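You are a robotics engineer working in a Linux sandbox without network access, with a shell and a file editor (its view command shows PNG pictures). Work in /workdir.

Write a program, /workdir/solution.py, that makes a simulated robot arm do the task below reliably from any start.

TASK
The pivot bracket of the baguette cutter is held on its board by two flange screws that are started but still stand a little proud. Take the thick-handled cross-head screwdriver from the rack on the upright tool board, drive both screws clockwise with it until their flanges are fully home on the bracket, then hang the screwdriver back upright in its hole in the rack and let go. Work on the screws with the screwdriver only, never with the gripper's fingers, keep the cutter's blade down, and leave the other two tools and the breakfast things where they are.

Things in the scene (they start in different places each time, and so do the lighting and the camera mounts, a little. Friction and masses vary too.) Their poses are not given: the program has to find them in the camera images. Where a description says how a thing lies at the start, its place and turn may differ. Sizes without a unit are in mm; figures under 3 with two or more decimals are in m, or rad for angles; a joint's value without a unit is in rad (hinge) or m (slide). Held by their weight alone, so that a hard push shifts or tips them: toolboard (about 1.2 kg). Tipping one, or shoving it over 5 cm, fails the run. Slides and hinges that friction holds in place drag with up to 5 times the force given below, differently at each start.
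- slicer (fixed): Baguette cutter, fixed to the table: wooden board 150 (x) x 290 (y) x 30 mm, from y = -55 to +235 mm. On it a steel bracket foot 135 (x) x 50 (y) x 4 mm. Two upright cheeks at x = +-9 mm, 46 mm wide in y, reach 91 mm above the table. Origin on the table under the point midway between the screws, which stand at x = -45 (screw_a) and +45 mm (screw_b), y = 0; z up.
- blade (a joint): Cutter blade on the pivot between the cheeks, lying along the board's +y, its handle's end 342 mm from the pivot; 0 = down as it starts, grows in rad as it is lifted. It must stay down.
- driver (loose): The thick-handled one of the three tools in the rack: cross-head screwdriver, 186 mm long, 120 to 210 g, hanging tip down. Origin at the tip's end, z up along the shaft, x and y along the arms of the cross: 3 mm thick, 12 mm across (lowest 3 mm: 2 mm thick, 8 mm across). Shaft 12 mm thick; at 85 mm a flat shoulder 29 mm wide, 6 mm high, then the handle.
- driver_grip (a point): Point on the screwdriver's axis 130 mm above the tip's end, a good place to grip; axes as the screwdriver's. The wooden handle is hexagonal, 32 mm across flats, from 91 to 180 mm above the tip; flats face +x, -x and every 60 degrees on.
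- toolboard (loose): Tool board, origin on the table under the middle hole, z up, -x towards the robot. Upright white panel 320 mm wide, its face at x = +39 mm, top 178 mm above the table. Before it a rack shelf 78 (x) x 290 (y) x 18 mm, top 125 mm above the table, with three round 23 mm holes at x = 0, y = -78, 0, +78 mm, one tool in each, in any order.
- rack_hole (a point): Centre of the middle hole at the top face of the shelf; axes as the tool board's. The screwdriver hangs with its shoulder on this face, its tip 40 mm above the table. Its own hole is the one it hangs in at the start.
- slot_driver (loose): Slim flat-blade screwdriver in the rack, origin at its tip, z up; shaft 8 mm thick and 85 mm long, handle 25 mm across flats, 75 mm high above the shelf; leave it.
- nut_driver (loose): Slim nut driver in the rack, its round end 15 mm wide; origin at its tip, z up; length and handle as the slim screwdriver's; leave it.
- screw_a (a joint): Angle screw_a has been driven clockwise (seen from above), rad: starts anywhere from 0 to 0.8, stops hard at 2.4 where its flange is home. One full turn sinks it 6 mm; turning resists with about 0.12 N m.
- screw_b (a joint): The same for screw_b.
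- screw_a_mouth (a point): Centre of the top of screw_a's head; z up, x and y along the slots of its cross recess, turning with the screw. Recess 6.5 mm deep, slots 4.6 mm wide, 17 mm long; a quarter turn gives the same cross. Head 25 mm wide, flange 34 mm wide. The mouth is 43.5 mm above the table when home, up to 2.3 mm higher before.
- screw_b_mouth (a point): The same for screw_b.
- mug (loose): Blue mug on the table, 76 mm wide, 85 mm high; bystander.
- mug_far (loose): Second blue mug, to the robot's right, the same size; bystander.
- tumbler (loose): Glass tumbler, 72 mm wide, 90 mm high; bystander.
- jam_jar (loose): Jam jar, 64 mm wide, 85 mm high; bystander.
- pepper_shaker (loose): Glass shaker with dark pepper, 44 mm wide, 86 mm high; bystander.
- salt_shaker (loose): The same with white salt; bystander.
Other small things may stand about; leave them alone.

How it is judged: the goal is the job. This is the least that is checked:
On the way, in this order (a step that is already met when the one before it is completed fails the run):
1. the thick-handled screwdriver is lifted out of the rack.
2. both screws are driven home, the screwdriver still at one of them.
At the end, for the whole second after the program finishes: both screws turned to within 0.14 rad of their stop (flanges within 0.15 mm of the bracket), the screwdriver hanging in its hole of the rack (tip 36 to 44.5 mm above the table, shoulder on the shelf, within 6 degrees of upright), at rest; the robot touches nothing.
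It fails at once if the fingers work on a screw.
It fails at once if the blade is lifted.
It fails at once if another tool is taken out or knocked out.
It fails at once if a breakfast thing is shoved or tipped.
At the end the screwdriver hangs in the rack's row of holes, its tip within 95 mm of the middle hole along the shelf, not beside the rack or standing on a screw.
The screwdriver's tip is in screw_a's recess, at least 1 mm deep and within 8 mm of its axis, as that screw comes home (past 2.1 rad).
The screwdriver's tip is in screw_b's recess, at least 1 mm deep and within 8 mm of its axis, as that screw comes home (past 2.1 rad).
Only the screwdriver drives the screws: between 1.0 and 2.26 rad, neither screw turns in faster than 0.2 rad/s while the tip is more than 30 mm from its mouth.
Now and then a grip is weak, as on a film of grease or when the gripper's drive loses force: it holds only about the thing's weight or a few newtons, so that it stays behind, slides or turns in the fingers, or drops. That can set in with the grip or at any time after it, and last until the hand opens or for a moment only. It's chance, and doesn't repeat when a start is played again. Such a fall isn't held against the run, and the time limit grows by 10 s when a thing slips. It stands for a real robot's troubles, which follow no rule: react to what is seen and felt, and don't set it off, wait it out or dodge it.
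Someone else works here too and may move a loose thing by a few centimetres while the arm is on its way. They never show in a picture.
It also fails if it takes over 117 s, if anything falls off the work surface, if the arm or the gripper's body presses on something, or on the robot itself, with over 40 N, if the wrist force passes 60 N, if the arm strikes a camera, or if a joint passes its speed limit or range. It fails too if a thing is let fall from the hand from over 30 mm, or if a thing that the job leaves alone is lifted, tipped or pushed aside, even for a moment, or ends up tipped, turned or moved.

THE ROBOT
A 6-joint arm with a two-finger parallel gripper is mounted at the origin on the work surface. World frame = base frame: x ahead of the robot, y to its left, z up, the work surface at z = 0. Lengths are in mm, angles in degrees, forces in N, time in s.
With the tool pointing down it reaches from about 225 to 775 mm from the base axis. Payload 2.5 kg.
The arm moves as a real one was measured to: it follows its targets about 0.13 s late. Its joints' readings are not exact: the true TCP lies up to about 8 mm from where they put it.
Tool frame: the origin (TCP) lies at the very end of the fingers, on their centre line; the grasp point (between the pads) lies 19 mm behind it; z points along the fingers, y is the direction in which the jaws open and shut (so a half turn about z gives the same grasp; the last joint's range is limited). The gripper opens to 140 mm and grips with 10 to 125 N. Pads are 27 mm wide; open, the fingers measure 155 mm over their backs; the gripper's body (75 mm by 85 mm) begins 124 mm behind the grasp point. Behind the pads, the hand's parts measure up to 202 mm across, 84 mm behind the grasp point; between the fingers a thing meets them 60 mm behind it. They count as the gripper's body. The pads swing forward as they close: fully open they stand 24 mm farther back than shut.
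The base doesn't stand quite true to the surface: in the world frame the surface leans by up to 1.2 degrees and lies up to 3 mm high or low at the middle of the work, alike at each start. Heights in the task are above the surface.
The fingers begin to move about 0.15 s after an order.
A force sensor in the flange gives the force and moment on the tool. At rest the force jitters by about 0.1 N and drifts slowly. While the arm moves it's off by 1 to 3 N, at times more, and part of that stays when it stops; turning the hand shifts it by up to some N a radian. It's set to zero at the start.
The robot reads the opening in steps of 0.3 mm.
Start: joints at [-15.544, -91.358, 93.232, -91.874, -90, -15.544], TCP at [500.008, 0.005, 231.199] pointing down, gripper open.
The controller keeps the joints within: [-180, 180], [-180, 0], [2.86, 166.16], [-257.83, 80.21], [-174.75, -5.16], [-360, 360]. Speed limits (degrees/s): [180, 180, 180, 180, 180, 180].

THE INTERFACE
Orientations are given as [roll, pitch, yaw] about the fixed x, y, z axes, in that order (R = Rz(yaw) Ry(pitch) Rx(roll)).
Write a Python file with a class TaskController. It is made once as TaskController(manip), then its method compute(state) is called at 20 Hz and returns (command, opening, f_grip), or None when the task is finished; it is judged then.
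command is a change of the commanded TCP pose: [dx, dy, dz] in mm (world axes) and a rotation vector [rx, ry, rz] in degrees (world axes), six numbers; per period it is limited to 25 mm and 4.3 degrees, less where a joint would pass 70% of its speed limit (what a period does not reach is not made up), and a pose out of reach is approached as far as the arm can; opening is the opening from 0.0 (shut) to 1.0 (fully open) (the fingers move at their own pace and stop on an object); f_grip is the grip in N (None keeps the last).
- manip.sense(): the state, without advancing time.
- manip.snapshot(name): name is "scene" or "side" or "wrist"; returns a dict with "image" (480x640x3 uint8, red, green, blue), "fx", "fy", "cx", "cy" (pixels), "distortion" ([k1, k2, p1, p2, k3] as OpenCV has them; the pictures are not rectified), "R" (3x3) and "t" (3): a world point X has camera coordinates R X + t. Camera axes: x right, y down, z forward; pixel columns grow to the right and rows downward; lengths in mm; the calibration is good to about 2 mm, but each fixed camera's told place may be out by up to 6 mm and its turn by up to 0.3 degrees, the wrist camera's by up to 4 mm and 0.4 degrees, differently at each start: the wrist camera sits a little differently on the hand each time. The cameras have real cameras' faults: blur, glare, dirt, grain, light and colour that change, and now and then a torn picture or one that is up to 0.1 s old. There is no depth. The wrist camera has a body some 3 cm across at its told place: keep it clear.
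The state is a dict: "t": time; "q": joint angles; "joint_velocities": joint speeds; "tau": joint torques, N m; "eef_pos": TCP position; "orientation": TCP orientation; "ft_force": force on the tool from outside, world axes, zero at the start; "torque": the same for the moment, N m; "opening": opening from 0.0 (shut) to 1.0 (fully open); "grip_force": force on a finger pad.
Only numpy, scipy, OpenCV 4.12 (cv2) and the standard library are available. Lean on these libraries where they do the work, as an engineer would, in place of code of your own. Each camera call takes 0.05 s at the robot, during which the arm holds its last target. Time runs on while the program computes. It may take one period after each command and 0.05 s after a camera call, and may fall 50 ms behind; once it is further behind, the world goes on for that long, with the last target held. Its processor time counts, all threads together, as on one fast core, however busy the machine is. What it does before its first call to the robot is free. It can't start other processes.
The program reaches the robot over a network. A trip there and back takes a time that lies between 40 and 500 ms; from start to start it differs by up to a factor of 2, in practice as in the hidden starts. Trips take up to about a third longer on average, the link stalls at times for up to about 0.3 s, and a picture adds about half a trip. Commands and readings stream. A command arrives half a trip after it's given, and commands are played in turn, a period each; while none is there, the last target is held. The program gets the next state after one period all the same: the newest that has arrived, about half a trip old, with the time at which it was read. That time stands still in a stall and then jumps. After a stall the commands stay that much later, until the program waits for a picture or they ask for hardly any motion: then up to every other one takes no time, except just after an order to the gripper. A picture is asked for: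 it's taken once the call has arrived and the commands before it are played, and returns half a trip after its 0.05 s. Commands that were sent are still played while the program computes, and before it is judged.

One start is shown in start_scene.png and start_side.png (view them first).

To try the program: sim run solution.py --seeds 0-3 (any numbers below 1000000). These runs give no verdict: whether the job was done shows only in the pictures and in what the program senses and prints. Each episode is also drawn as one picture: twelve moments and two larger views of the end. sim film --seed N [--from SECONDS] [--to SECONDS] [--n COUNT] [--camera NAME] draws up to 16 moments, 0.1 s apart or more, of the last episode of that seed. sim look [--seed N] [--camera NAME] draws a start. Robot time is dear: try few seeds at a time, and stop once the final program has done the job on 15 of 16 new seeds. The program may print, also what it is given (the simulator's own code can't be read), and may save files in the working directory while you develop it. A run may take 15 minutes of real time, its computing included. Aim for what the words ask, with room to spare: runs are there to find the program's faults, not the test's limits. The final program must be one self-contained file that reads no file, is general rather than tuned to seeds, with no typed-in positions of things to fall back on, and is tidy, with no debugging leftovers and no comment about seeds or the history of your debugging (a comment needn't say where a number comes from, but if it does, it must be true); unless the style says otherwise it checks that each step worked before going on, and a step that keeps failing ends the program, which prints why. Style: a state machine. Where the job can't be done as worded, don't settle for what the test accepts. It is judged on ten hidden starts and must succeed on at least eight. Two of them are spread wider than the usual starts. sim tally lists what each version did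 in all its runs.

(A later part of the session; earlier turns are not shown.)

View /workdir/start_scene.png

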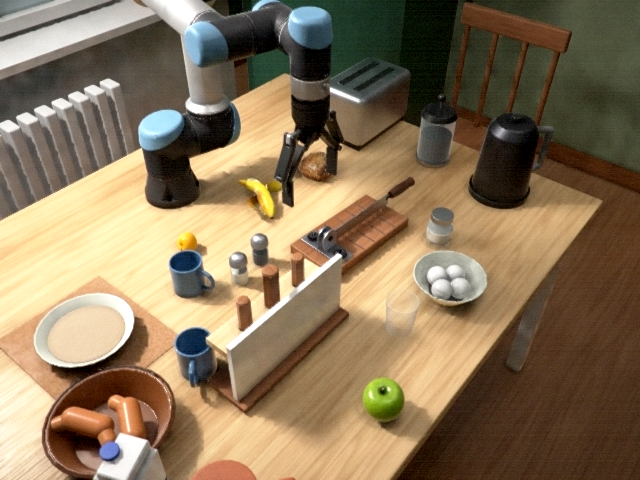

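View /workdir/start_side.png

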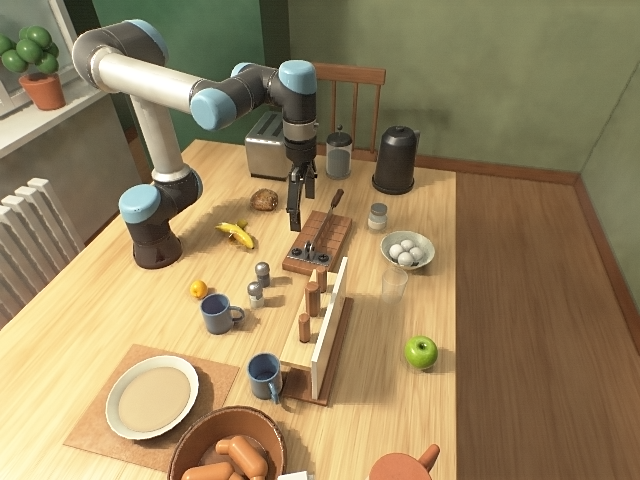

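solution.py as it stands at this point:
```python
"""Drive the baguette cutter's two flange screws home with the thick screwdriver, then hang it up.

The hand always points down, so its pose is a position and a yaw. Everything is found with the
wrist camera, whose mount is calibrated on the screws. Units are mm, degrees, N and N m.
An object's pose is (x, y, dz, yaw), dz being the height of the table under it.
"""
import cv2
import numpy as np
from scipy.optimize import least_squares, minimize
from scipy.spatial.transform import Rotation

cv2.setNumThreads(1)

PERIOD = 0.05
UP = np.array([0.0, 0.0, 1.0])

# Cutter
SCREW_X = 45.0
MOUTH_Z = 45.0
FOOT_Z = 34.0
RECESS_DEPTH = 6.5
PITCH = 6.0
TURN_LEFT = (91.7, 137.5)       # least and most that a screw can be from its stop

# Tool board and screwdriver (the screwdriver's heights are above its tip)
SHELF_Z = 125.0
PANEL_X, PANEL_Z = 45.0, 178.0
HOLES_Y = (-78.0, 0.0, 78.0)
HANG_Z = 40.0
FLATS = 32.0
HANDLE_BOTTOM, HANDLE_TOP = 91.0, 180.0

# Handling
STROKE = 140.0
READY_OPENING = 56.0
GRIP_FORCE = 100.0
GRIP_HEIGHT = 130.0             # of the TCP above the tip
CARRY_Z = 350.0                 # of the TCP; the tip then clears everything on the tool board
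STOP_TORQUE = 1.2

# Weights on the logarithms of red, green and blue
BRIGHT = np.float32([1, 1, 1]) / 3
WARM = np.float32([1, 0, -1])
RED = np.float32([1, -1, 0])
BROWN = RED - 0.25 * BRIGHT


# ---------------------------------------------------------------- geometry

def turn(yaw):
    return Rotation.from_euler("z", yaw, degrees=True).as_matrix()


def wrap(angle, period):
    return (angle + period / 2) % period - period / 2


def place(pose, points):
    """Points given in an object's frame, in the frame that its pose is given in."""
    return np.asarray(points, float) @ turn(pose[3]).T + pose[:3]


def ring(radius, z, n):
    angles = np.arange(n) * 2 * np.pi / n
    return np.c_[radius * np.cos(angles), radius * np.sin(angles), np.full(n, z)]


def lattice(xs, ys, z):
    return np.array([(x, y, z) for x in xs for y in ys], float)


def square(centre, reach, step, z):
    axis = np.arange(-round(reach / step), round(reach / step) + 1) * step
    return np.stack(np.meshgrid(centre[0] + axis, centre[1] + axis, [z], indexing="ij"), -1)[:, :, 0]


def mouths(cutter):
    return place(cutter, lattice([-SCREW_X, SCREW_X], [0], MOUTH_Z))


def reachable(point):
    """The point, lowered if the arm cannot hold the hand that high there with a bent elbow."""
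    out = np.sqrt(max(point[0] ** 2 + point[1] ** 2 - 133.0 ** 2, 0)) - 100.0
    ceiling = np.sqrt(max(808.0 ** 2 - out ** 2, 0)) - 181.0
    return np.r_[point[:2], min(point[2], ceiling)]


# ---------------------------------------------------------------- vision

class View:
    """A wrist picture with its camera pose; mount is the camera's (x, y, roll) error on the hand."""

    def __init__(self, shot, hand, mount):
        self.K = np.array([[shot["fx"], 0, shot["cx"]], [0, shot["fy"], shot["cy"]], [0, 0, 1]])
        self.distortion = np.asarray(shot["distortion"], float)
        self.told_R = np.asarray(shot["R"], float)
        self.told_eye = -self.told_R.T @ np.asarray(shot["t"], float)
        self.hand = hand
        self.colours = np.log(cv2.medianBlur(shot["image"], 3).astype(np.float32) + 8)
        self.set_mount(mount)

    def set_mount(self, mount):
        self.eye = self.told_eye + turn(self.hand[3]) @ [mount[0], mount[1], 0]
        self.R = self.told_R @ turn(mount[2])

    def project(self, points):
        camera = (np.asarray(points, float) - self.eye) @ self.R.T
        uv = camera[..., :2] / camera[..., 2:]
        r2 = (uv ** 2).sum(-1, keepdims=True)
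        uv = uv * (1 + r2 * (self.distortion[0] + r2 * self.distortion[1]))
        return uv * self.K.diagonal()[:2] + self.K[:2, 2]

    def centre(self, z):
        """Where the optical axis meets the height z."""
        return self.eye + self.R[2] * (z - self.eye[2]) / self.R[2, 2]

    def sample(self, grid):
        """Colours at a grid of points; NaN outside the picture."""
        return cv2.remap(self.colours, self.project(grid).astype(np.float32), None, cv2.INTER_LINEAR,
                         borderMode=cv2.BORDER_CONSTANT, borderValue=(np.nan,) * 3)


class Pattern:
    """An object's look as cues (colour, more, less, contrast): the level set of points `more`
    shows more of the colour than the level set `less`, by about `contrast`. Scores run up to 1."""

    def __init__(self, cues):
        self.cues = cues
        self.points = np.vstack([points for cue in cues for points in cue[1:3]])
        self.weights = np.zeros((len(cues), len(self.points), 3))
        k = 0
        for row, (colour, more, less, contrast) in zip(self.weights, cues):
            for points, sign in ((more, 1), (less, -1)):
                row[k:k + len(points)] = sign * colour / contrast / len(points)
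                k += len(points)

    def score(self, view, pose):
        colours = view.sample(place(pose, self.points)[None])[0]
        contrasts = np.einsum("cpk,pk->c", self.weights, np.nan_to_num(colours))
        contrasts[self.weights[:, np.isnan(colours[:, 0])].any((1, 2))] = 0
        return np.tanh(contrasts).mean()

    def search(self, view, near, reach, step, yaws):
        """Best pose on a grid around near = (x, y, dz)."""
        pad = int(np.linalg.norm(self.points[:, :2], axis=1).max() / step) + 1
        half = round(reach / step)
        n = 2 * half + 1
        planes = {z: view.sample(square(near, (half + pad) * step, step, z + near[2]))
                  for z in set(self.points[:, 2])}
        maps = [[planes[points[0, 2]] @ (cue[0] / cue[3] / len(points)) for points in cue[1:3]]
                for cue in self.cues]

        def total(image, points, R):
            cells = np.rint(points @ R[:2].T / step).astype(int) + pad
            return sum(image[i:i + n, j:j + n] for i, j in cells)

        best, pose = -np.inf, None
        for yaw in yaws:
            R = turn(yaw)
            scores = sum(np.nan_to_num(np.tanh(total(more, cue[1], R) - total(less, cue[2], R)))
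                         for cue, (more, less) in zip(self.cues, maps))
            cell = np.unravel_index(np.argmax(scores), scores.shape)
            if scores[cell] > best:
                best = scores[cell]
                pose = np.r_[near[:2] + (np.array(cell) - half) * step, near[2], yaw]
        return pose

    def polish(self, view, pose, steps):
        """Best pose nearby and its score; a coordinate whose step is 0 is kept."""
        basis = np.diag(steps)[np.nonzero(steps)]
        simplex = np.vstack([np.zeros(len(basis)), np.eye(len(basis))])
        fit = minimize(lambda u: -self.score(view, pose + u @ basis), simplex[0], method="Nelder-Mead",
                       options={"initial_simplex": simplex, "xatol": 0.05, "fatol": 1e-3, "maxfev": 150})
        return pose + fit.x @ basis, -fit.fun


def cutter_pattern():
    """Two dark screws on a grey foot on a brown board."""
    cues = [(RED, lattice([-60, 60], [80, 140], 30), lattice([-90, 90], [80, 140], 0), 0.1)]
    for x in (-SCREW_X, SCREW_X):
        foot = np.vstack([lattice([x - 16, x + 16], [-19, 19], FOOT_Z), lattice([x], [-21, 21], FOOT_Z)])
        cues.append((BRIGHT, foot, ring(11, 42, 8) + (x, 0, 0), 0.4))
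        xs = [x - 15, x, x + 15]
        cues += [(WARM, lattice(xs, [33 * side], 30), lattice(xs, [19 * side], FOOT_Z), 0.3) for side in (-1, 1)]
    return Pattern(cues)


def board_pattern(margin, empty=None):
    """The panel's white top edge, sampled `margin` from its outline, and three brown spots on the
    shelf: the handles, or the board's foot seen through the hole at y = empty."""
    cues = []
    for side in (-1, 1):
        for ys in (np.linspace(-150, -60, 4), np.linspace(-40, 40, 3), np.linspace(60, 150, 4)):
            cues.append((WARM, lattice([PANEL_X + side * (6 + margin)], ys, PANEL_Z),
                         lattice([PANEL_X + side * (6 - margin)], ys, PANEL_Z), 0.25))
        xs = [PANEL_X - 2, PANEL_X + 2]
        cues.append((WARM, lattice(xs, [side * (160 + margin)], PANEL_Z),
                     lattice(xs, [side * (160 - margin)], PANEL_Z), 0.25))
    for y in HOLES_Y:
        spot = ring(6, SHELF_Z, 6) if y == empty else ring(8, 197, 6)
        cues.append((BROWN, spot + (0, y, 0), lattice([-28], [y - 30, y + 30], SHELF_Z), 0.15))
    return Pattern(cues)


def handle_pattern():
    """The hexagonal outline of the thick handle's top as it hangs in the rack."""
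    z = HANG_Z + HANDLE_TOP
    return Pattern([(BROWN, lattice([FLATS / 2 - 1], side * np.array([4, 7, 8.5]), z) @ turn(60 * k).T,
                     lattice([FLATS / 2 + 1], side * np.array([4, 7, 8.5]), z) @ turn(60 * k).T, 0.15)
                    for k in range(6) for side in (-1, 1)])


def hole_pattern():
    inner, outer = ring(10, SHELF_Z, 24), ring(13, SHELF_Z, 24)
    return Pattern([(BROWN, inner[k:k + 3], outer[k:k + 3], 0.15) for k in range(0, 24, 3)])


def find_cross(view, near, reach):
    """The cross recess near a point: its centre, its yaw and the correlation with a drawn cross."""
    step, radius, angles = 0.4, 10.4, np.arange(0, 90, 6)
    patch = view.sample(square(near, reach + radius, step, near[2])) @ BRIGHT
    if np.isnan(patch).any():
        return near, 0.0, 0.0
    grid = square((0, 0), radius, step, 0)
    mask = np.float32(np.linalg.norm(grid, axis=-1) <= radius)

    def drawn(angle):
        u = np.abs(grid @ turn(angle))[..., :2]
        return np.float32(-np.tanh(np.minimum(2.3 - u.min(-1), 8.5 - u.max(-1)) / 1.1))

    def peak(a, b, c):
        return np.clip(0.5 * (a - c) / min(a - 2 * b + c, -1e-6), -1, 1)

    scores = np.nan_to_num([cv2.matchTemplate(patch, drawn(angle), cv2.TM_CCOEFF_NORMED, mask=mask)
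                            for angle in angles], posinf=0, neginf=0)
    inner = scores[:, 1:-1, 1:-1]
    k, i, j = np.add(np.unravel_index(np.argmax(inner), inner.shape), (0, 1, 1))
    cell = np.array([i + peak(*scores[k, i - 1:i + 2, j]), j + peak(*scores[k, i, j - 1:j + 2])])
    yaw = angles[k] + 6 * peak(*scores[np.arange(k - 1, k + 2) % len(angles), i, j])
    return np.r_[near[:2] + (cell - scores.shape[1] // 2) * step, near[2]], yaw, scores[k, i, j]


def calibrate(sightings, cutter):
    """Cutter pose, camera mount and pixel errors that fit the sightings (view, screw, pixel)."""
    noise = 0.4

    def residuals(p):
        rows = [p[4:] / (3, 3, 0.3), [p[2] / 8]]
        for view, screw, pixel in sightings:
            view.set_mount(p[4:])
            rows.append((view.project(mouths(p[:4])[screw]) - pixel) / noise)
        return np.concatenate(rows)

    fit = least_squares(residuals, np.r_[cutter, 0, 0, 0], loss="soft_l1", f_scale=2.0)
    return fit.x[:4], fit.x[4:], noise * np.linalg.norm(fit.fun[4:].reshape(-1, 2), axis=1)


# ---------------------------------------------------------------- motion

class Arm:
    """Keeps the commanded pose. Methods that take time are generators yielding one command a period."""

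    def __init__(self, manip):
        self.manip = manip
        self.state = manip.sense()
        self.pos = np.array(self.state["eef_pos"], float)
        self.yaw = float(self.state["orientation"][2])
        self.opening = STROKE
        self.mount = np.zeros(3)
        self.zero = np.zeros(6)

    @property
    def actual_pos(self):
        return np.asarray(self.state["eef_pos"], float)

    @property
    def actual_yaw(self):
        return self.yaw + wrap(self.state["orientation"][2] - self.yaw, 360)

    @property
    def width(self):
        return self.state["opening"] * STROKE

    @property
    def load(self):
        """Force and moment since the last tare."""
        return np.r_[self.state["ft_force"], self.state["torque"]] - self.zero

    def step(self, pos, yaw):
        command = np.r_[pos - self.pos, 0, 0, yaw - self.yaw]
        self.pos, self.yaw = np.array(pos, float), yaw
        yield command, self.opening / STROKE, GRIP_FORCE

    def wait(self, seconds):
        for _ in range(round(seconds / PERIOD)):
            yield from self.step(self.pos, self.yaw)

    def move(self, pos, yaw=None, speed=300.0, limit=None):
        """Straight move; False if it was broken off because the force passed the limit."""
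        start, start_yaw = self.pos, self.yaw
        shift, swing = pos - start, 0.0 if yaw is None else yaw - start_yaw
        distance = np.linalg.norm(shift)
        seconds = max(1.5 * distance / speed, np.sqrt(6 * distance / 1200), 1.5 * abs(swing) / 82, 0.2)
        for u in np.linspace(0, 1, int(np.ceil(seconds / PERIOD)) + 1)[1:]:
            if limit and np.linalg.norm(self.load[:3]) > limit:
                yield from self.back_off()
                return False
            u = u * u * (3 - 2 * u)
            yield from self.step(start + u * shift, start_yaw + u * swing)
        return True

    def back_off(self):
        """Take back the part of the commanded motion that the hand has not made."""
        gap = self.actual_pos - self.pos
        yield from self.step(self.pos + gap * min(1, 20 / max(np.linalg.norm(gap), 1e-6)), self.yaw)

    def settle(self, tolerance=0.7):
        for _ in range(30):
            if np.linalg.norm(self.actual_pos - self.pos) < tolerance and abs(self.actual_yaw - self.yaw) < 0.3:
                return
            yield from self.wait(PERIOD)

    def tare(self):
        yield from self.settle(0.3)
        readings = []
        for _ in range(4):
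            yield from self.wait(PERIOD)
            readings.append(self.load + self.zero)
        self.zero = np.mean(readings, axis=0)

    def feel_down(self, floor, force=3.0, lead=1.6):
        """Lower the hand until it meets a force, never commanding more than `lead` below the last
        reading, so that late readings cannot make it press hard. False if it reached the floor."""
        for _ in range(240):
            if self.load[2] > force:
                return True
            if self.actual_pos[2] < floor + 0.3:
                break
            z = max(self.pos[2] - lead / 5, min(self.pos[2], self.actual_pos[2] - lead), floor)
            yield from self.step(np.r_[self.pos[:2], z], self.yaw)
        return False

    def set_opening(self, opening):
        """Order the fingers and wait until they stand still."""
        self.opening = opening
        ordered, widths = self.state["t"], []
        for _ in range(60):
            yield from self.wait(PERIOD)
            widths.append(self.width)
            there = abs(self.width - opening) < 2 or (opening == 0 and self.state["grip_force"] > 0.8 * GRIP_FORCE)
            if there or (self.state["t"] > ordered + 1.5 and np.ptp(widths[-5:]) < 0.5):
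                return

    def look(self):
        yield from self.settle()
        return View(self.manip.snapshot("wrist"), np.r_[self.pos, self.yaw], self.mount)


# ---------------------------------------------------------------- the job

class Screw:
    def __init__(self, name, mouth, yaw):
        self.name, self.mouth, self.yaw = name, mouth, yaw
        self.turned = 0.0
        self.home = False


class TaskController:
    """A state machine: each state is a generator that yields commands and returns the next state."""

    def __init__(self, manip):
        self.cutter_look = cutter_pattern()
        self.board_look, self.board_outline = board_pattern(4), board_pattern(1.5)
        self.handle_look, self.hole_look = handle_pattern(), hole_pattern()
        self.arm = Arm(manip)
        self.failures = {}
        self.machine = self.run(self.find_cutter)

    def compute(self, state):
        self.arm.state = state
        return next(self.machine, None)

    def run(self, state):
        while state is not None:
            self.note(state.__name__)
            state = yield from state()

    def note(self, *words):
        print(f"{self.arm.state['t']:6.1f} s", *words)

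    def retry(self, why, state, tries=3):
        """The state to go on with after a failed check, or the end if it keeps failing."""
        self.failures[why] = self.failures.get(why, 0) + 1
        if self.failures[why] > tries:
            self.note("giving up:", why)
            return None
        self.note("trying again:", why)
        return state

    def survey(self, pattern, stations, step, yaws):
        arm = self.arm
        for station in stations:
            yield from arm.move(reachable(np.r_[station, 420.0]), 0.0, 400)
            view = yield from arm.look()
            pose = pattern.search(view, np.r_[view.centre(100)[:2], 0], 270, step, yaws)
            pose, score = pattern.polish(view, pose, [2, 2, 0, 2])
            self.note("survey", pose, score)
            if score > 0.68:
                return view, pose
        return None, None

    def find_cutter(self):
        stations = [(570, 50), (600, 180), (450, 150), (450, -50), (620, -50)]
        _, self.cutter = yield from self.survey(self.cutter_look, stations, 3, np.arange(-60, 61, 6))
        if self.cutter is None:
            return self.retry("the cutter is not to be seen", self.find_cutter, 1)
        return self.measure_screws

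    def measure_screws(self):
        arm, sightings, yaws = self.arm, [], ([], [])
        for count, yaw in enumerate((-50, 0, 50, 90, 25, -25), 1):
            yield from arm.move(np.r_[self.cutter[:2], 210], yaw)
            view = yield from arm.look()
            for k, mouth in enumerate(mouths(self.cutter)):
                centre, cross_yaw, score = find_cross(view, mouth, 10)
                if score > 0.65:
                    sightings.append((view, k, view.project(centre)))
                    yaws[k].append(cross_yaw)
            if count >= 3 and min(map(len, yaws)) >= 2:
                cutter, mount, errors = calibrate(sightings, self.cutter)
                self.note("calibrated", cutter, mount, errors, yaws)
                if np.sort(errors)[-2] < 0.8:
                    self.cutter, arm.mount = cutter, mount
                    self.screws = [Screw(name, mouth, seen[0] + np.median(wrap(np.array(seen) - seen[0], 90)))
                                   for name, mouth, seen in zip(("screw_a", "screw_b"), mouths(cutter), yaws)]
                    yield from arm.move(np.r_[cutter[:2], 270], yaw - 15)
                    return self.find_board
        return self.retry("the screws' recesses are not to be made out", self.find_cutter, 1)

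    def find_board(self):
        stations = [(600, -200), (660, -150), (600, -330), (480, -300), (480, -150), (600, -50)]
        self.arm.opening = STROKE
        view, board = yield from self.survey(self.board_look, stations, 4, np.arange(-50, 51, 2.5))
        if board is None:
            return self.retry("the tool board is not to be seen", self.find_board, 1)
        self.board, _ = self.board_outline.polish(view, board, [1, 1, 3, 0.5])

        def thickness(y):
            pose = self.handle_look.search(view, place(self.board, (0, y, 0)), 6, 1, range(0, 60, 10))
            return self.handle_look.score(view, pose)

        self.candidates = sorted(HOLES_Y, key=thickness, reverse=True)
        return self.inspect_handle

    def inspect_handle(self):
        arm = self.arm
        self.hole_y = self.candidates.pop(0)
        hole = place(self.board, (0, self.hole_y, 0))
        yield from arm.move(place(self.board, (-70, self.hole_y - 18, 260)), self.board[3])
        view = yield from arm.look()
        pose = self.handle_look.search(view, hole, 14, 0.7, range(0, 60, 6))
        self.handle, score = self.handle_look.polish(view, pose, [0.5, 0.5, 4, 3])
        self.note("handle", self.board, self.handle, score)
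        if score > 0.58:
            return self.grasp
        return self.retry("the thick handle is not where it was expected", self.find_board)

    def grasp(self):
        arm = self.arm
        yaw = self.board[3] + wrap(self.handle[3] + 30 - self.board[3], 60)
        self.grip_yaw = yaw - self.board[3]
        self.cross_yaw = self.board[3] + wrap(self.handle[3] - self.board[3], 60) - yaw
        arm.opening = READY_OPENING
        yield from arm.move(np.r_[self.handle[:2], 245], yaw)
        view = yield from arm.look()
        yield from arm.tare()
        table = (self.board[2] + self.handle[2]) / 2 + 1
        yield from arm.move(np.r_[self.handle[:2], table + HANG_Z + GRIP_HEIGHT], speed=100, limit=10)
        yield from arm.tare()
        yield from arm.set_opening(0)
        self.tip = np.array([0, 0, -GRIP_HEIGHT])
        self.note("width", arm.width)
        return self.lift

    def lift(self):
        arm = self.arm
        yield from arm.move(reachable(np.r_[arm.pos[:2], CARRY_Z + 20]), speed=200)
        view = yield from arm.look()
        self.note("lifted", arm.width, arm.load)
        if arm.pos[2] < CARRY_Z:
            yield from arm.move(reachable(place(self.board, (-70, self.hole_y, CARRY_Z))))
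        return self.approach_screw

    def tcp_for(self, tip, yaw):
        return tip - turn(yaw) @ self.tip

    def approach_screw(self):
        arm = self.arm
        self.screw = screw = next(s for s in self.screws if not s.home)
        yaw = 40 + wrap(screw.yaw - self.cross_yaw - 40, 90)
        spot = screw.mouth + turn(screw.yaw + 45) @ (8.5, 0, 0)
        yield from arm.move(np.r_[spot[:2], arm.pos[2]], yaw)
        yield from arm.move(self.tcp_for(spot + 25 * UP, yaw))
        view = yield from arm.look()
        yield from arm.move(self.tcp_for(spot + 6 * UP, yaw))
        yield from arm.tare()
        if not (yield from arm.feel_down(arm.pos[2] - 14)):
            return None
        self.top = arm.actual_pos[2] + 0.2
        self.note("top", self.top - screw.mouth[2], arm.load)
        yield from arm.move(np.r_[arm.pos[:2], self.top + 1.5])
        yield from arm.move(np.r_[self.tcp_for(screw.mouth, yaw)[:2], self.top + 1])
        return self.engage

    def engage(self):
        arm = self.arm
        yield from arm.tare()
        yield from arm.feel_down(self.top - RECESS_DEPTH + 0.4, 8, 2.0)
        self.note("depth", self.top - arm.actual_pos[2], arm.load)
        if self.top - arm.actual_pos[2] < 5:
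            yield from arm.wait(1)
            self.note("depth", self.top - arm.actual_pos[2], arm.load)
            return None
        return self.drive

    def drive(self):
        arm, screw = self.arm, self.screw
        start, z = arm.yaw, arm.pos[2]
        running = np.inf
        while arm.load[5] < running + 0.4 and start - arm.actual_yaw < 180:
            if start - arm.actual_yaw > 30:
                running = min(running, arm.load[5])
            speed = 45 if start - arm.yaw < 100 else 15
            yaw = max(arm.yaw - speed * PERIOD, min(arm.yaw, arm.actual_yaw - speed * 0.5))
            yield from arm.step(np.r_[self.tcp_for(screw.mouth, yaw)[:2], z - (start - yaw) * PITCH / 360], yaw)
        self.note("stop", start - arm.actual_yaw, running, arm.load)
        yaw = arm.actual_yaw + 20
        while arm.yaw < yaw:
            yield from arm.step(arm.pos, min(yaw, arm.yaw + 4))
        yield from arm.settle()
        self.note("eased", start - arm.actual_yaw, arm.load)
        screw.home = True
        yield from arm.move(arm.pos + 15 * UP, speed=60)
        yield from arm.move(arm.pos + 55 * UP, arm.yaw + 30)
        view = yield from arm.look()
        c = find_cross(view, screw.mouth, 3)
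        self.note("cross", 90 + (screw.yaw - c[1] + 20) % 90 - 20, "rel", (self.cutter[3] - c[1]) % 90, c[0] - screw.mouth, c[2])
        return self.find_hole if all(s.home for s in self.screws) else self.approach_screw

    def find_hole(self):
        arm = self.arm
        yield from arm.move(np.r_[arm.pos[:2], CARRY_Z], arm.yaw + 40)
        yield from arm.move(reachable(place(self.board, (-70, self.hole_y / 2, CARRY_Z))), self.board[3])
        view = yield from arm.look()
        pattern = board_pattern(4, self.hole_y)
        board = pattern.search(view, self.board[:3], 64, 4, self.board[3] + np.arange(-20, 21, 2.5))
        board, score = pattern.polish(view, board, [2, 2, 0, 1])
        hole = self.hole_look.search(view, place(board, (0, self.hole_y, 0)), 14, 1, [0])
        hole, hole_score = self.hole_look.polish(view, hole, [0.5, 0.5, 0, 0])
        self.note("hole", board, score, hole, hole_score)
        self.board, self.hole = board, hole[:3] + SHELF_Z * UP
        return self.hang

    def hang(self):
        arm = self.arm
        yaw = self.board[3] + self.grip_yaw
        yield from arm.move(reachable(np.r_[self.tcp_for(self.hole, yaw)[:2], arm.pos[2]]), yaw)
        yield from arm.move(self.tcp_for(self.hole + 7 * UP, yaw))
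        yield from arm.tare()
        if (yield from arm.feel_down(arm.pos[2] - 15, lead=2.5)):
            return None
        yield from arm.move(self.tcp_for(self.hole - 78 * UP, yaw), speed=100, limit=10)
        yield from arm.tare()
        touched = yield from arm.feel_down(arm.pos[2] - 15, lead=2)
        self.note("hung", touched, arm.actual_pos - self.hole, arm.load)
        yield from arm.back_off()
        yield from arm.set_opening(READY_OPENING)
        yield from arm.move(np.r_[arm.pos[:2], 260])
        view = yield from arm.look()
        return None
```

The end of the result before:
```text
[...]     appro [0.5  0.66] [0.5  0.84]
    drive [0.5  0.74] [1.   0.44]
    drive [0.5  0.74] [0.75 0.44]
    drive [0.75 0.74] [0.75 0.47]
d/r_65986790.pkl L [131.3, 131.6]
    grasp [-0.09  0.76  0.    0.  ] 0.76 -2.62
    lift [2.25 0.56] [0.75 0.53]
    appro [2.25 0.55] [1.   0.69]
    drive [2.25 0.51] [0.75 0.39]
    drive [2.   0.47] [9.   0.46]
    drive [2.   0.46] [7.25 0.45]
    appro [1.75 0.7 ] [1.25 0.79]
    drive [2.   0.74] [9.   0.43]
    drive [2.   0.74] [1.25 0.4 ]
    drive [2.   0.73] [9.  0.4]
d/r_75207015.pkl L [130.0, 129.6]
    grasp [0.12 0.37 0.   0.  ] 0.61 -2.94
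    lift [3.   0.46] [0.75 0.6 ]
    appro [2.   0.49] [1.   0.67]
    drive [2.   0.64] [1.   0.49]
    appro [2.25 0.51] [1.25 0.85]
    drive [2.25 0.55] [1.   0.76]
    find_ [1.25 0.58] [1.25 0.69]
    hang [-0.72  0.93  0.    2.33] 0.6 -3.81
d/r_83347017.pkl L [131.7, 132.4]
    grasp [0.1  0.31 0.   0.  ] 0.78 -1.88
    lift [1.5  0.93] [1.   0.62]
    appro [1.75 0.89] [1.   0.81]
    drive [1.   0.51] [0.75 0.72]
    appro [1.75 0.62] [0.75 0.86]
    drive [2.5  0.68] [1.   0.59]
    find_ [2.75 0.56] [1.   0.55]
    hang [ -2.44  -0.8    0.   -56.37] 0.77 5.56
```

```bash
cd /workdir; python3 - <<'E'
s=open('solution.py').read()
s=s.replace('''PITCH = 6.0
TURN_LEFT = (91.7, 137.5)       # least and most that a screw can be from its stop
''','''PITCH = 6.0
LEAST_TURN, MOST_TURN = 91.7, 137.5     # how far a screw can start from its stop
DRAG = 0.12
''')
s=s.replace('''STOP_TORQUE = 1.2
''','''LEVER = 0.45                    # m from the force sensor to the tip
STOP_RISE = 0.37                # over the running torque; the tip cams over at about twice this
WIND_UP = 27.0                  # how far the hand turns ahead of the screw at that torque
EASE = 20.0                     # turned back to unload the tip
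SLIP = 7.0                      # least slide in the fingers that the camera tells for sure
''')
s=s.replace('''def calibrate(sightings''','''def held_length(view):
    """How far the held screwdriver's tip lies below the TCP, from the two outlines of its handle
    that the camera sees: the far side of its top and the near side of its bottom."""
    ys = np.linspace(-11, 11, 16)
    far = np.c_[1 - np.sqrt(17 ** 2 - ys ** 2), ys, np.full(16, HANDLE_TOP)]
    ys = np.r_[np.linspace(-14, -2, 8), np.linspace(2, 14, 8)]
    near = np.c_[(FLATS + 1 - np.abs(ys)) / np.sqrt(3), ys, np.full(16, HANDLE_BOTTOM)]
    lengths = GRIP_HEIGHT + np.arange(-14, 46)
    outlines = np.vstack([far, near]) - lengths[:, None, None] * UP
    steps = view.sample(place(view.hand, outlines + (1, 0, 0))) - view.sample(place(view.hand, outlines - (1, 0, 0)))
    steps = np.stack([steps @ BRIGHT, 2 * steps @ WARM], -1).reshape(len(lengths), 8, 4, 2).mean(2)
    return lengths[np.argmax(np.sqrt(np.linalg.norm(steps, axis=-1)).mean(1))]


def calibrate(sightings''')
a=s.index("# ---------------------------------------------------------------- motion")
s=s[:a]+'''# ---------------------------------------------------------------- motion

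class Arm:
    """Keeps the commanded pose. Methods that take time are generators yielding one command a period."""

    def __init__(self, manip):
        self.manip = manip
        self.state = manip.sense()
        self.pos = np.array(self.state["eef_pos"], float)
        self.yaw = float(self.state["orientation"][2])
        self.opening = STROKE
        self.mount = np.zeros(3)
        self.zero = np.zeros(6)

    @property
    def actual_pos(self):
        return np.asarray(self.state["eef_pos"], float)

    @property
    def actual_yaw(self):
        return self.yaw + wrap(self.state["orientation"][2] - self.yaw, 360)

    @property
    def width(self):
        return self.state["opening"] * STROKE

    @property
    def load(self):
        """Force and moment since the last tare."""
        return np.r_[self.state["ft_force"], self.state["torque"]] - self.zero

    def step(self, pos, yaw):
        """One period towards a pose, at a pace that the controller is sure to follow."""
        shift, swing = pos - self.pos, np.clip(yaw - self.yaw, -4.2, 4.2)
        shift = shift * min(1, 22 / max(np.linalg.norm(shift), 1e-6))
        self.pos, self.yaw = self.pos + shift, self.yaw + swing
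        yield np.r_[shift, 0, 0, swing], self.opening / STROKE, GRIP_FORCE

    def wait(self, seconds):
        for _ in range(round(seconds / PERIOD)):
            yield from self.step(self.pos, self.yaw)

    def move(self, pos, yaw=None, speed=300.0, limit=None):
        """Straight move; False if it was broken off because the force passed the limit."""
        start, start_yaw = self.pos, self.yaw
        shift, swing = pos - start, 0.0 if yaw is None else yaw - start_yaw
        distance = np.linalg.norm(shift)
        seconds = max(1.5 * distance / speed, np.sqrt(6 * distance / 1200), 1.5 * abs(swing) / 82, 0.2)
        for u in np.linspace(0, 1, int(np.ceil(seconds / PERIOD)) + 1)[1:]:
            if limit and np.linalg.norm(self.load[:3]) > limit:
                yield from self.step(self.actual_pos, self.yaw)
                return False
            u = u * u * (3 - 2 * u)
            yield from self.step(start + u * shift, start_yaw + u * swing)
        return True

    def move_z(self, z, **options):
        return (yield from self.move(reachable(np.r_[self.pos[:2], z]), **options))

    def settle(self, tolerance=0.7):
        for _ in range(30):
            if np.linalg.norm(self.actual_pos - self.pos) < tolerance and abs(self.actual_yaw - self.yaw) < 0.3:
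                return
            yield from self.wait(PERIOD)

    def tare(self):
        yield from self.settle(0.3)
        readings = []
        for _ in range(3):
            yield from self.wait(PERIOD)
            readings.append(self.load + self.zero)
        self.zero = np.mean(readings, axis=0)

    def creep(self, floor, lead):
        """The next height on the way down. It stays within `lead` of the last reading, so that
        late readings cannot make the hand press hard."""
        return max(self.pos[2] - lead / 5, min(self.pos[2], self.actual_pos[2] - lead), floor)

    def feel_down(self, floor, force=3.0, lead=1.8):
        """Lower the hand until it meets a force (True) or reaches the floor (False)."""
        for _ in range(240):
            if self.load[2] > force:
                return True
            if self.actual_pos[2] < floor + 0.4:
                break
            yield from self.step(np.r_[self.pos[:2], self.creep(floor, lead)], self.yaw)
        return False

    def give_way(self):
        """A sideways step along with the force on the tip, which the moment tells best."""
        force = np.array([-self.load[4], self.load[3], 0]) / LEVER
        return 0.02 * np.clip(force - np.clip(force, -0.7, 0.7), -5, 5)

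    def set_opening(self, opening):
        """Order the fingers and wait until they are there or press on something."""
        self.opening = opening
        yield from self.wait(0.3)
        for _ in range(34):
            if abs(self.width - opening) < 2 or (opening == 0 and self.state["grip_force"] > 0.8 * GRIP_FORCE):
                return
            yield from self.wait(PERIOD)

    def look(self):
        yield from self.settle()
        return View(self.manip.snapshot("wrist"), np.r_[self.pos, self.yaw], self.mount)


# ---------------------------------------------------------------- the job

class Screw:
    def __init__(self, name, mouth, yaw):
        self.name, self.mouth, self.yaw = name, mouth, yaw
        self.turned = 0.0       # clockwise, going by the hand
        self.stops = 0          # how often in a row it was felt to stop at the same place
        self.started = False
        self.home = False


class TaskController:
    """A state machine: each state is a generator that yields commands and returns the next state.

    find_cutter > measure_screws > find_board > inspect_handle > grasp > lift
    > for each screw (approach > touch > engage > drive > withdraw > check_screw)
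    > find_hole > hang > release. Detours: search_recess, regrip, lost.
    """

    def __init__(self, manip):
        self.cutter_look = cutter_pattern()
        self.board_look, self.board_outline = board_pattern(4), board_pattern(1.5)
        self.handle_look, self.hole_look = handle_pattern(), hole_pattern()
        self.arm = Arm(manip)
        self.cutter = self.board = self.handle = self.hole = None
        self.screws, self.screw = [], None
        self.hole_y = None          # the screwdriver's hole along the shelf
        self.wrong_holes = set()
        self.holding = False
        self.weak = False           # the grip has slipped since the hand was last closed
        self.tip = None             # the tip's place in the hand, axes as the world's at yaw 0
        self.cross_yaw = 0.0        # of the tip's cross, from the hand's yaw
        self.grip_yaw = 0.0         # of the hand, from the tool board's yaw
        self.hang_drop = 0.0        # the tip's depth under the shelf's top when it hangs
        self.top = 0.0              # the TCP's height when the tip is level with the screw's mouth
        self.failures = {}
        self.enter(self.find_cutter)

    def compute(self, state):
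        self.arm.state = state
        if self.holding and self.arm.width < FLATS / 2:
            self.holding = False
            self.enter(self.retry("the screwdriver left the hand", self.lost))
        while self.steps is not None:
            try:
                return next(self.steps)
            except StopIteration as end:
                self.enter(end.value)
        return None

    def enter(self, state):
        self.steps = state and state()
        if state:
            self.note(state.__name__)

    def note(self, text):
        print(f"{self.arm.state['t']:6.1f} s  {text}")

    def retry(self, why, state, tries=3):
        """The state to go on with after a failed check, or the end if it keeps failing."""
        self.failures[why] = self.failures.get(why, 0) + 1
        if self.failures[why] > tries:
            self.note(f"giving up: {why}")
            return None
        self.note(f"trying again: {why}")
        return state

    def tcp_for(self, tip, yaw):
        return tip - turn(yaw) @ self.tip

    def slid(self, view):
        """Whether the screwdriver has slid in the fingers; if so, the tip's place is brought up to date."""
        length = held_length(view)
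        if abs(length + self.tip[2]) < SLIP:
            return False
        self.note(f"the screwdriver slid by {length + self.tip[2]:.0f} mm")
        self.tip[2], self.weak = -length, True
        return True

    def survey(self, pattern, stations, step, yaws):
        """Look down from one station after another; a half-seen thing gets a look of its own."""
        for station in stations:
            for _ in range(2):
                yield from self.arm.move(reachable(np.r_[station, 420.0]), 0.0, 400)
                view = yield from self.arm.look()
                pose = pattern.search(view, np.r_[view.centre(100)[:2], 0], 270, step, yaws)
                pose, score = pattern.polish(view, pose, [2, 2, 0, 2])
                if score > 0.72:
                    return view, pose
                station = pose[:2] - (40, 15)
                if score < 0.52 or not 350 < np.linalg.norm(station) < 740:
                    break
        return None, None

    # ------------------------------------------------------------ finding things

    def find_cutter(self):
        stations = [(570, 60), (600, 200), (450, 180), (450, -30), (640, -30)]
        _, self.cutter = yield from self.survey(self.cutter_look, stations, 3, np.arange(-60, 61, 6))
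        if self.cutter is None:
            return self.retry("the cutter is not to be seen", self.find_cutter, 1)
        return self.measure_screws

    def measure_screws(self):
        """See the recesses at several turns of the hand, which tells the camera's mount as well."""
        arm, sightings, yaws = self.arm, [], ([], [])
        for count, (yaw, aside) in enumerate(((-50, 0), (0, 0), (50, 0), (75, 20), (20, 20), (-35, 20)), 1):
            yield from arm.move(np.r_[self.cutter[:2], 210] + (0, aside, 0), yaw)
            view = yield from arm.look()
            for k, mouth in enumerate(mouths(self.cutter)):
                centre, cross_yaw, score = find_cross(view, mouth, 11)
                if score > 0.65:
                    sightings.append((view, k, view.project(centre)))
                    yaws[k].append(cross_yaw)
            if count < 3 or min(map(len, yaws)) < 2 or len(sightings) < 5:
                continue
            cutter, mount, errors = calibrate(sightings, self.cutter)
            if np.percentile(errors, 70) < 0.7:
                self.cutter, arm.mount = cutter, mount
                self.screws = [Screw(name, mouth, seen[0] + np.median(wrap(np.array(seen) - seen[0], 90)))
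                               for name, mouth, seen in zip(("screw_a", "screw_b"), mouths(cutter), yaws)]
                yield from arm.move_z(260, yaw=0.7 * yaw)
                return self.find_board
        return self.retry("the screws' recesses are not to be made out", self.find_cutter, 1)

    def find_board(self):
        stations = [(600, -200), (660, -150), (600, -330), (470, -330), (470, -150)]
        self.arm.opening = STROKE
        view, board = yield from self.survey(self.board_look, stations, 4, np.arange(-50, 51, 2.5))
        if board is None:
            return self.retry("the tool board is not to be seen", self.find_board, 1)
        board, _ = self.board_outline.polish(view, board, [1, 1, 3, 0.5])
        if self.board is None or np.linalg.norm(board[:2] - self.board[:2]) > 8 or len(self.wrong_holes) == 3:
            self.wrong_holes.clear()
        self.board = board

        def thickness(y):
            pose = self.handle_look.search(view, place(board, (0, y, 0)), 6, 1, range(0, 60, 10))
            return self.handle_look.score(view, pose)

        self.hole_y = max((y for y in HOLES_Y if y not in self.wrong_holes), key=thickness)
        return self.inspect_handle

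    def inspect_handle(self):
        """With the camera straight over the handle, measure its place and the turn of its flats."""
        arm = self.arm
        yield from arm.move(place(self.board, (-70, self.hole_y - 18, 260)), self.board[3])
        view = yield from arm.look()
        pose = self.handle_look.search(view, place(self.board, (0, self.hole_y, 0)), 14, 0.7, range(0, 60, 6))
        self.handle, score = self.handle_look.polish(view, pose, [0.5, 0.5, 4, 3])
        if score < 0.55:
            self.wrong_holes.add(self.hole_y)
            return self.retry("the thick handle is not in this hole", self.find_board, 4)
        self.handle[2] = (self.board[2] + self.handle[2]) / 2 + 1
        if all(screw.home for screw in self.screws):
            self.note("done: both screws are home and the screwdriver hangs in the rack")
            return None
        return self.grasp

    def handle_is_at(self, view, near, tolerance):
        pose = self.handle_look.search(view, near, 16, 1, range(0, 60, 6))
        return self.handle_look.score(view, pose) > 0.35 and np.linalg.norm(pose[:2] - near[:2]) < tolerance

    # ------------------------------------------------------------ taking the screwdriver

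    def grasp(self):
        """Grip the pair of flats that lies most nearly along the shelf."""
        arm = self.arm
        self.grip_yaw = wrap(self.handle[3] + 30 - self.board[3], 60)
        yaw = self.board[3] + self.grip_yaw
        # The cross may line up with any pair of flats; the pair facing the panel is tried first.
        self.cross_yaw = wrap(self.handle[3] - self.board[3], 60) - self.grip_yaw
        arm.opening = READY_OPENING
        yield from arm.move(self.handle[:3] + 245 * UP, yaw)
        if not self.handle_is_at((yield from arm.look()), self.handle[:3], 7):
            return self.retry("the handle has moved", self.find_board)
        yield from arm.tare()
        free = yield from arm.move_z(self.handle[2] + HANG_Z + GRIP_HEIGHT, speed=90, limit=8)
        if free:
            yield from arm.tare()
            yield from arm.set_opening(0)
        if not free or not FLATS - 4.5 < arm.width < FLATS + 2:
            yield from self.let_go()
            return self.retry("the fingers did not close on the handle's flats", self.find_board)
        self.tip = -GRIP_HEIGHT * UP
        self.holding, self.weak = True, False
        return self.lift

    def let_go(self):
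        self.holding = False
        yield from self.arm.set_opening(READY_OPENING)
        yield from self.arm.move_z(self.board[2] + 255)

    def lift(self):
        """Check that the screwdriver comes along while its shaft is still in the hole."""
        arm = self.arm
        start = arm.pos[2]
        yield from arm.move_z(start + 25)
        view = yield from arm.look()
        if self.slid(view) or arm.state["grip_force"] < GRIP_FORCE / 2:
            yield from arm.feel_down(start, 4, 3)
            yield from self.let_go()
            return self.retry("the screwdriver did not come along", self.inspect_handle)
        yield from arm.move_z(CARRY_Z, speed=220)
        if arm.pos[2] < CARRY_Z - 5:
            yield from arm.move(reachable(place(self.board, (-70, self.hole_y, CARRY_Z))))
        return self.approach

    def lost(self):
        """The hand is empty: the job can go on if the screwdriver stayed in the rack or fell back in."""
        yield from self.arm.move_z(max(self.arm.pos[2], 280))
        return self.find_board

    # ------------------------------------------------------------ one screw

    def approach(self):
        """Bring the tip, its cross lined up with the recess, over the screw's head beside the slots."""
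        arm = self.arm
        self.screw = screw = next(s for s in self.screws if not s.home)
        yaw = 40 + wrap(screw.yaw - self.cross_yaw - 40, 90)
        spot = screw.mouth + turn(screw.yaw + 45) @ (8.5, 0, 0)
        yield from arm.move(reachable(np.r_[self.tcp_for(spot, yaw)[:2], arm.pos[2]]), yaw)
        yield from arm.move(self.tcp_for(spot + 45 * UP, yaw))
        self.slid((yield from arm.look()))
        yield from arm.move(self.tcp_for(spot + 7 * UP, yaw), speed=120)
        return self.touch

    def touch(self):
        """Feel the height of the head, from which the depth in the recess is counted."""
        arm, screw = self.arm, self.screw
        yield from arm.tare()
        if not (yield from arm.feel_down(arm.pos[2] - 18)):
            yield from arm.move_z(arm.pos[2] + 50)
            self.weak = True
            return self.retry("the tip did not meet the screw's head", self.approach)
        self.top = arm.actual_pos[2] + 0.2
        self.tip[2] = screw.mouth[2] - self.top
        yield from arm.move_z(self.top + 1.5)
        yield from arm.move(self.tcp_for(screw.mouth + UP, arm.yaw))
        return self.engage

    def engage(self):
        arm = self.arm
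        yield from arm.tare()
        if (yield from arm.feel_down(self.top - RECESS_DEPTH + 0.4, 7)) and self.top - arm.actual_pos[2] < 5:
            return self.search_recess
        return self.regrip if self.weak else self.drive

    def search_recess(self):
        """Press lightly, first rocking the hand and then spiralling out; once the tip has caught,
        follow the sideways force and keep rocking a little until it is at the bottom."""
        arm, screw = self.arm, self.screw
        centre, first_yaw = arm.pos.copy(), arm.yaw
        caught_yaw, sweep, rock = None, 0.0, 0.0
        for _ in range(round(16 / PERIOD)):
            depth = self.top - arm.actual_pos[2]
            if depth > 5.4:
                self.cross_yaw = screw.yaw - arm.actual_yaw
                self.tip[:2] = (turn(-arm.yaw) @ (screw.mouth - arm.pos))[:2]
                yield from arm.move_z(self.top - RECESS_DEPTH + 0.4, yaw=arm.actual_yaw)
                return self.regrip if self.weak else self.drive
            if depth > 2.2:
                caught_yaw = arm.actual_yaw if caught_yaw is None else caught_yaw
                rock += PERIOD
                pos, yaw = arm.pos + arm.give_way(), caught_yaw + min(10 * rock, 20) * np.sin(2.5 * rock)
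            else:
                caught_yaw, rock = None, 0.0
                sweep += PERIOD
                if sweep < 5:
                    pos, yaw = arm.pos + arm.give_way(), first_yaw - 38 * np.sin(2 * np.pi * sweep / 5)
                else:
                    pos, yaw = centre + turn(200 * sweep) @ (min(0.55 * (sweep - 3), 5), 0, 0), first_yaw
            z = arm.creep(self.top - RECESS_DEPTH + 0.4, 1.0)
            if arm.load[2] > 14:
                z = arm.pos[2] + 0.02
            yield from arm.step(np.r_[pos[:2], z], arm.yaw + np.clip(yaw - arm.yaw, -2.5, 2.5))
        yield from arm.move_z(self.top + 10)
        return self.retry("the tip does not find the recess", self.check_screw, 2)

    def regrip(self):
        """Stand the screwdriver in the recess, slacken the fingers and grip it anew."""
        arm, screw = self.arm, self.screw
        yield from arm.feel_down(arm.pos[2] - 2, 2.5, 1.0)
        yield from arm.step(arm.actual_pos, arm.yaw)
        arm.opening = FLATS + 8
        yield from arm.wait(0.3)
        yield from arm.move_z(screw.mouth[2] - RECESS_DEPTH + GRIP_HEIGHT)
        yield from arm.set_opening(0)
        yield from arm.move_z(arm.pos[2] + 0.4)
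        self.tip[2], self.top, self.weak = -GRIP_HEIGHT, screw.mouth[2] + GRIP_HEIGHT, False
        return self.withdraw if screw.stops else self.drive

    def drive(self):
        """Turn clockwise, following the thread down, until the torque rises at the stop."""
        arm, screw = self.arm, self.screw
        start_pos, start_yaw, start_width = arm.pos + turn(arm.yaw) @ self.tip, arm.yaw, arm.width
        free_turn = 0 if screw.started else LEAST_TURN + 12
        running = DRAG if screw.started else 2.5 * DRAG
        screw.started, stopped, drift = True, False, np.zeros(3)
        for _ in range(round(20 / PERIOD)):
            swing = start_yaw - arm.actual_yaw
            stopped = arm.load[5] > running + STOP_RISE
            self.weak = arm.width > start_width + 2 or arm.state["grip_force"] < GRIP_FORCE / 2
            if stopped or self.weak or swing > MOST_TURN + WIND_UP + 12 or np.linalg.norm(arm.load[:3]) > 30:
                break
            if swing > 30:
                running = min(running, arm.load[5])
            speed, lead = (45, 24) if start_yaw - arm.yaw < free_turn else (16, 7)
            yaw = max(arm.yaw - speed * PERIOD, min(arm.yaw, arm.actual_yaw - lead))
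            drift += arm.give_way()
            yield from arm.step(self.tcp_for(start_pos + drift + (yaw - start_yaw) / 360 * PITCH * UP, yaw), yaw)
        turned = max(swing - (WIND_UP if stopped else EASE), 0)
        screw.turned += turned
        screw.yaw -= turned
        screw.mouth = screw.mouth - turned / 360 * PITCH * UP
        screw.stops = 0 if not stopped or self.weak else 1 if turned > 8 else screw.stops + 1
        self.note(f"{screw.name} turned {turned:.0f} degrees, " + ("to a stop" if stopped else "no stop felt"))
        eased = arm.actual_yaw + min(EASE, swing)
        while abs(arm.yaw - eased) > 1e-6:
            yield from arm.step(arm.pos, eased)
        if self.weak:
            yield from arm.settle()
            return self.retry("the grip gave way", self.regrip)
        return self.withdraw

    def withdraw(self):
        """Pull the tip just out of the recess and check that the screwdriver comes along."""
        arm = self.arm
        seated = arm.pos[2]
        yield from arm.move_z(seated + 14, speed=50)
        view = yield from arm.look()
        if self.slid(view):
            yield from arm.tare()
            yield from arm.feel_down(seated, 4)
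            return self.retry("the screwdriver stayed in the screw", self.regrip)
        return self.check_screw

    def check_screw(self):
        """A screw is home if it stopped after a full drive and its cross has turned along with the
        hand, or if it stopped twice at the same place."""
        arm, screw = self.arm, self.screw
        hand_yaw = arm.yaw
        yaw = min(hand_yaw + 45, 40)
        yield from arm.move(self.tcp_for(screw.mouth + 70 * UP, yaw) - turn(yaw) @ (12, 0, 0), yaw)
        _, cross_yaw, score = find_cross((yield from arm.look()), screw.mouth, 3)
        error = wrap(cross_yaw - screw.yaw, 90) if score > 0.7 else 0.0
        screw.yaw += error
        screw.turned -= error
        if abs(error) > 14 and screw.stops:
            self.cross_yaw = screw.yaw - hand_yaw - (WIND_UP - EASE)
        screw.home = screw.stops > 1 or (screw.stops == 1 and abs(error) <= 14 and screw.turned > LEAST_TURN - 12)
        if not screw.home:
            return self.retry(f"{screw.name} is not sure to be home", self.approach)
        self.note(f"{screw.name} is home")
        return self.find_hole if all(s.home for s in self.screws) else self.approach

    # ------------------------------------------------------------ hanging it back

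    def find_hole(self):
        """Find the tool board anew, since it may have been moved, and the empty hole in it."""
        arm = self.arm
        height = CARRY_Z - self.tip[2] - GRIP_HEIGHT
        yield from arm.move_z(height, yaw=arm.yaw + np.clip(self.board[3] - arm.yaw, -40, 40))
        yield from arm.move(reachable(place(self.board, (-60, 0.7 * self.hole_y, height))), self.board[3])
        view = yield from arm.look()
        self.slid(view)
        pattern = board_pattern(4, self.hole_y)
        board = pattern.search(view, self.board[:3], 72, 4, self.board[3] + np.arange(-25, 26, 2.5))
        board, board_score = pattern.polish(view, board, [2, 2, 0, 1])
        hole = self.hole_look.search(view, place(board, (0, self.hole_y, 0)), 14, 1, [0])
        hole, hole_score = self.hole_look.polish(view, hole, [0.5, 0.5, 0, 0])
        if board_score > 0.45:
            self.board = board
        if board_score < 0.45 or hole_score < 0.5:
            return self.retry("the empty hole is not to be seen", self.find_hole)
        self.hole = np.r_[hole[:2], self.handle[2] + SHELF_Z]
        return self.hang

    def hang(self):
        arm = self.arm
        yaw = self.board[3] + self.grip_yaw
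        yield from arm.move(reachable(np.r_[self.tcp_for(self.hole, yaw)[:2], arm.pos[2]]), yaw)
        yield from arm.move(self.tcp_for(self.hole + 9 * UP, yaw), speed=200)
        yield from arm.tare()
        hanging = self.tcp_for(self.hole + (HANG_Z - SHELF_Z) * UP, yaw)[2]
        blocked = yield from arm.feel_down(arm.pos[2] - 16, 3, 2.8)
        if blocked or not (yield from arm.move_z(hanging + 8, speed=100, limit=10)):
            return self.retry("the tip did not go into the hole", self.find_hole)
        yield from arm.tare()
        yield from arm.feel_down(hanging - 12, 3, 2.2)
        yield from arm.step(np.r_[arm.pos[:2], arm.actual_pos[2]], yaw)
        return self.release

    def release(self):
        yield from self.let_go()
        if not self.handle_is_at((yield from self.arm.look()), self.hole - SHELF_Z * UP, 9):
            return self.retry("the handle is not seen over its hole", self.inspect_handle, 1)
        self.note("done: both screws are home and the screwdriver hangs in the rack")
        return None
'''
s=s.replace("        self.hang_drop = 0.0        # the tip's depth under the shelf's top when it hangs\n","")
open('solution.py','w').write(s)
E
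cat > devtail.py <<'E'


import pickle, os
np.set_printoptions(precision=2, suppress=True, linewidth=200, legacy='1.25')
_TC = TaskController
class _M:
    def __init__(s, m): s.m = m; s.rec = []; s.c = None
    def sense(s): return s.m.sense()
    def snapshot(s, n):
        d = s.m.snapshot(n); a = s.c.arm
        s.rec.append(dict(d, tag=s.c.tag, hand=np.r_[a.pos, a.yaw], mount=a.mount.copy(), time=a.state['t'], cam=n)); return d
INFO=[]
def _spy(name, fmt):
    f = globals()[name]
    def g(*a):
        r = f(*a); INFO.append(fmt(a, r)); return r
    globals()[name] = g
_spy('held_length', lambda a, r: 'L%d' % r)
_spy('find_cross', lambda a, r: 'x%.0f/%.2f' % (r[1], r[2]))
_pol = Pattern.polish
def _p(s, *a):
    r = _pol(s, *a); INFO.append('p%.2f' % r[1]); return r
Pattern.polish = _p
class TaskController(_TC):
    def __init__(s, m):
        s.mm = _M(m); s.mm.c = s; s.log = []; s.tag = ''; s.line=[]; s.pk=0
        super().__init__(s.mm)
    def note(s, w):
        s.line += INFO; INFO.clear()
        if hasattr(s, w):
            s.tag = w; s.line.append('| %s@%.0f' % (w, s.arm.state['t']))
            if w=='engage': s.line.append('T%.1f'%-s.tip[2]); s.pk=0
            if w=='drive': s.line.append('M%.1f'%np.linalg.norm(s.arm.load[3:5]))
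        else:
            s.line.append('<<%s>>' % w)
            if 'is home' in w: s.line.append('rel%.0f pk%.2f' % ((s.cutter[3]-s.screw.yaw)%90, s.pk))
    def compute(s, st):
        try: r = super().compute(st)
        except Exception:
            import traceback; print(traceback.format_exc()); r = None
        s.pk=max(s.pk,s.arm.load[5])
        s.log.append((s.tag, st, s.arm.pos.copy(), s.arm.yaw, s.arm.zero.copy()))
        if r is None or (st['t'] > 115 and len(s.log) % 40 == 0):
            print(' '.join(s.line)); s.line=[]
            if not hasattr(s,'f'): s.f = 'd/s_%08d.pkl' % np.random.default_rng(int(s.mm.rec[0]['image'].sum())).integers(1e8); print(s.f, s.cutter, s.board)
            keep = {k: v for k, v in s.__dict__.items() if isinstance(v, (np.ndarray, float, np.floating))}
            pickle.dump((s.mm.rec, s.log, keep, []), open(s.f, 'wb'))
        return r
E
cat > t9.py <<'E'
from solution import *
import pickle,glob
np.set_printoptions(precision=2,suppress=True,linewidth=200,legacy='1.25')
for f in sorted(glob.glob('d/r_*')):
  rec,log,keep,notes=pickle.load(open(f,'rb'))
  print([round(w[1],1) for t,w in notes if str(w[0])=='top'],[held_length(View(d,d['hand'],d['mount'])) for d in rec if d['tag'] in('lift','approach_screw','drive','find_hole')])
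C=cutter_pattern();B=board_pattern(4)
for f in sorted(glob.glob('d/p2*')):
  for d in pickle.load(open(f,'rb')):
    v=View(d,np.zeros(4),np.zeros(3)); c=np.r_[v.centre(100)[:2],0]
    print(*C.polish(v,C.search(v,c,270,3,np.arange(-60,61,6)),[2,2,0,2]),*B.polish(v,B.search(v,c,270,4,np.arange(-50,51,2.5)),[2,2,0,2]))
E
python3 t9.py
```

```text
[130.8, 131.0] [130.0, 130.0, 130.0, 131.0, 130.0, 130.0]
[134.4, 134.0] [135.0, 131.0, 132.0, 134.0, 132.0, 135.0]
[130.6, 130.6] [128.0, 130.0, 128.0, 129.0, 127.0, 128.0]
[134.0, 133.7] [131.0, 131.0, 134.0, 136.0, 134.0, 134.0]
[129.4, 130.2] [130.0, 129.0, 129.0, 129.0, 129.0, 129.0, 129.0, 129.0, 129.0]
[131.3, 131.6] [132.0, 132.0, 132.0, 132.0, 132.0, 132.0, 132.0, 132.0, 132.0]
[130.0, 129.6] [131.0, 132.0, 132.0, 132.0, 132.0, 131.0]
[131.7, 132.4] [131.0, 132.0, 130.0, 131.0, 132.0, 133.0]
[493.48  19.49   0.    -0.12] 0.8623081344757458 [478.39  68.01   0.    -1.98] 0.40047279334736885
[496.11  22.23   0.    -0.92] 0.796307605775082 [ 595.69 -292.26    0.     -0.88] 0.8834325085166626
[488.11  72.66   0.    24.7 ] 0.9085938846815073 [609.42 -79.96   0.    -0.28] 0.4951748521840735
[ 505.91 -405.73    0.    -13.25] 0.48951990507282783 [ 609.17 -168.91    0.     -1.22] 0.9042241453297827
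[526.64 172.24   0.     5.06] 0.8884531585615433 [ 560.38 -127.59    0.     -3.  ] 0.5588153336706986
[ 506.32 -427.28    0.    -61.9 ] 0.4385449017722934 [ 561.81 -129.28    0.     -3.54] 0.777839120568607
[504.14  13.47   0.    17.64] 0.9284419488814007 [ 607.01 -131.77    0.     -1.2 ] 0.42466848984779193
[509.49  16.43   0.    18.68] 0.7993137048527136 [ 601.51 -235.64    0.     -4.3 ] 0.9105736333159011
[511.53  77.45   0.    12.73] 0.8505929552121331 [459.97 164.99   0.    37.84] 0.43368546213244963
[419.28  60.21   0.    14.37] 0.6201232993628855 [ 591.31 -214.11    0.     -6.  ] 0.888221207903656
[490.35 132.32   0.    17.66] 0.8734805240153116 [480.35 150.41   0.    41.93] 0.4311273210531809
[ 480.26 -448.06    0.     55.69] 0.5953860180519753 [ 481.63 -363.57    0.     39.97] 0.5122822538307337
[506.78  99.52   0.    22.08] 0.8603139268692167 [527.24  33.15   0.     1.03] 0.30698301675173867
[ 397.86 -154.29    0.     31.37] 0.5428293391190198 [ 513.25 -241.75    0.     -6.91] 0.8707294411303703
[593.91 126.95   0.     4.31] 0.8432809067703577 [538.78 -24.96   0.    -1.41] 0.6117404972381687
[ 336.48 -210.15    0.      3.96] 0.565479539500817 [ 537.39 -114.29    0.     -2.04] 0.6110260732368336
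```

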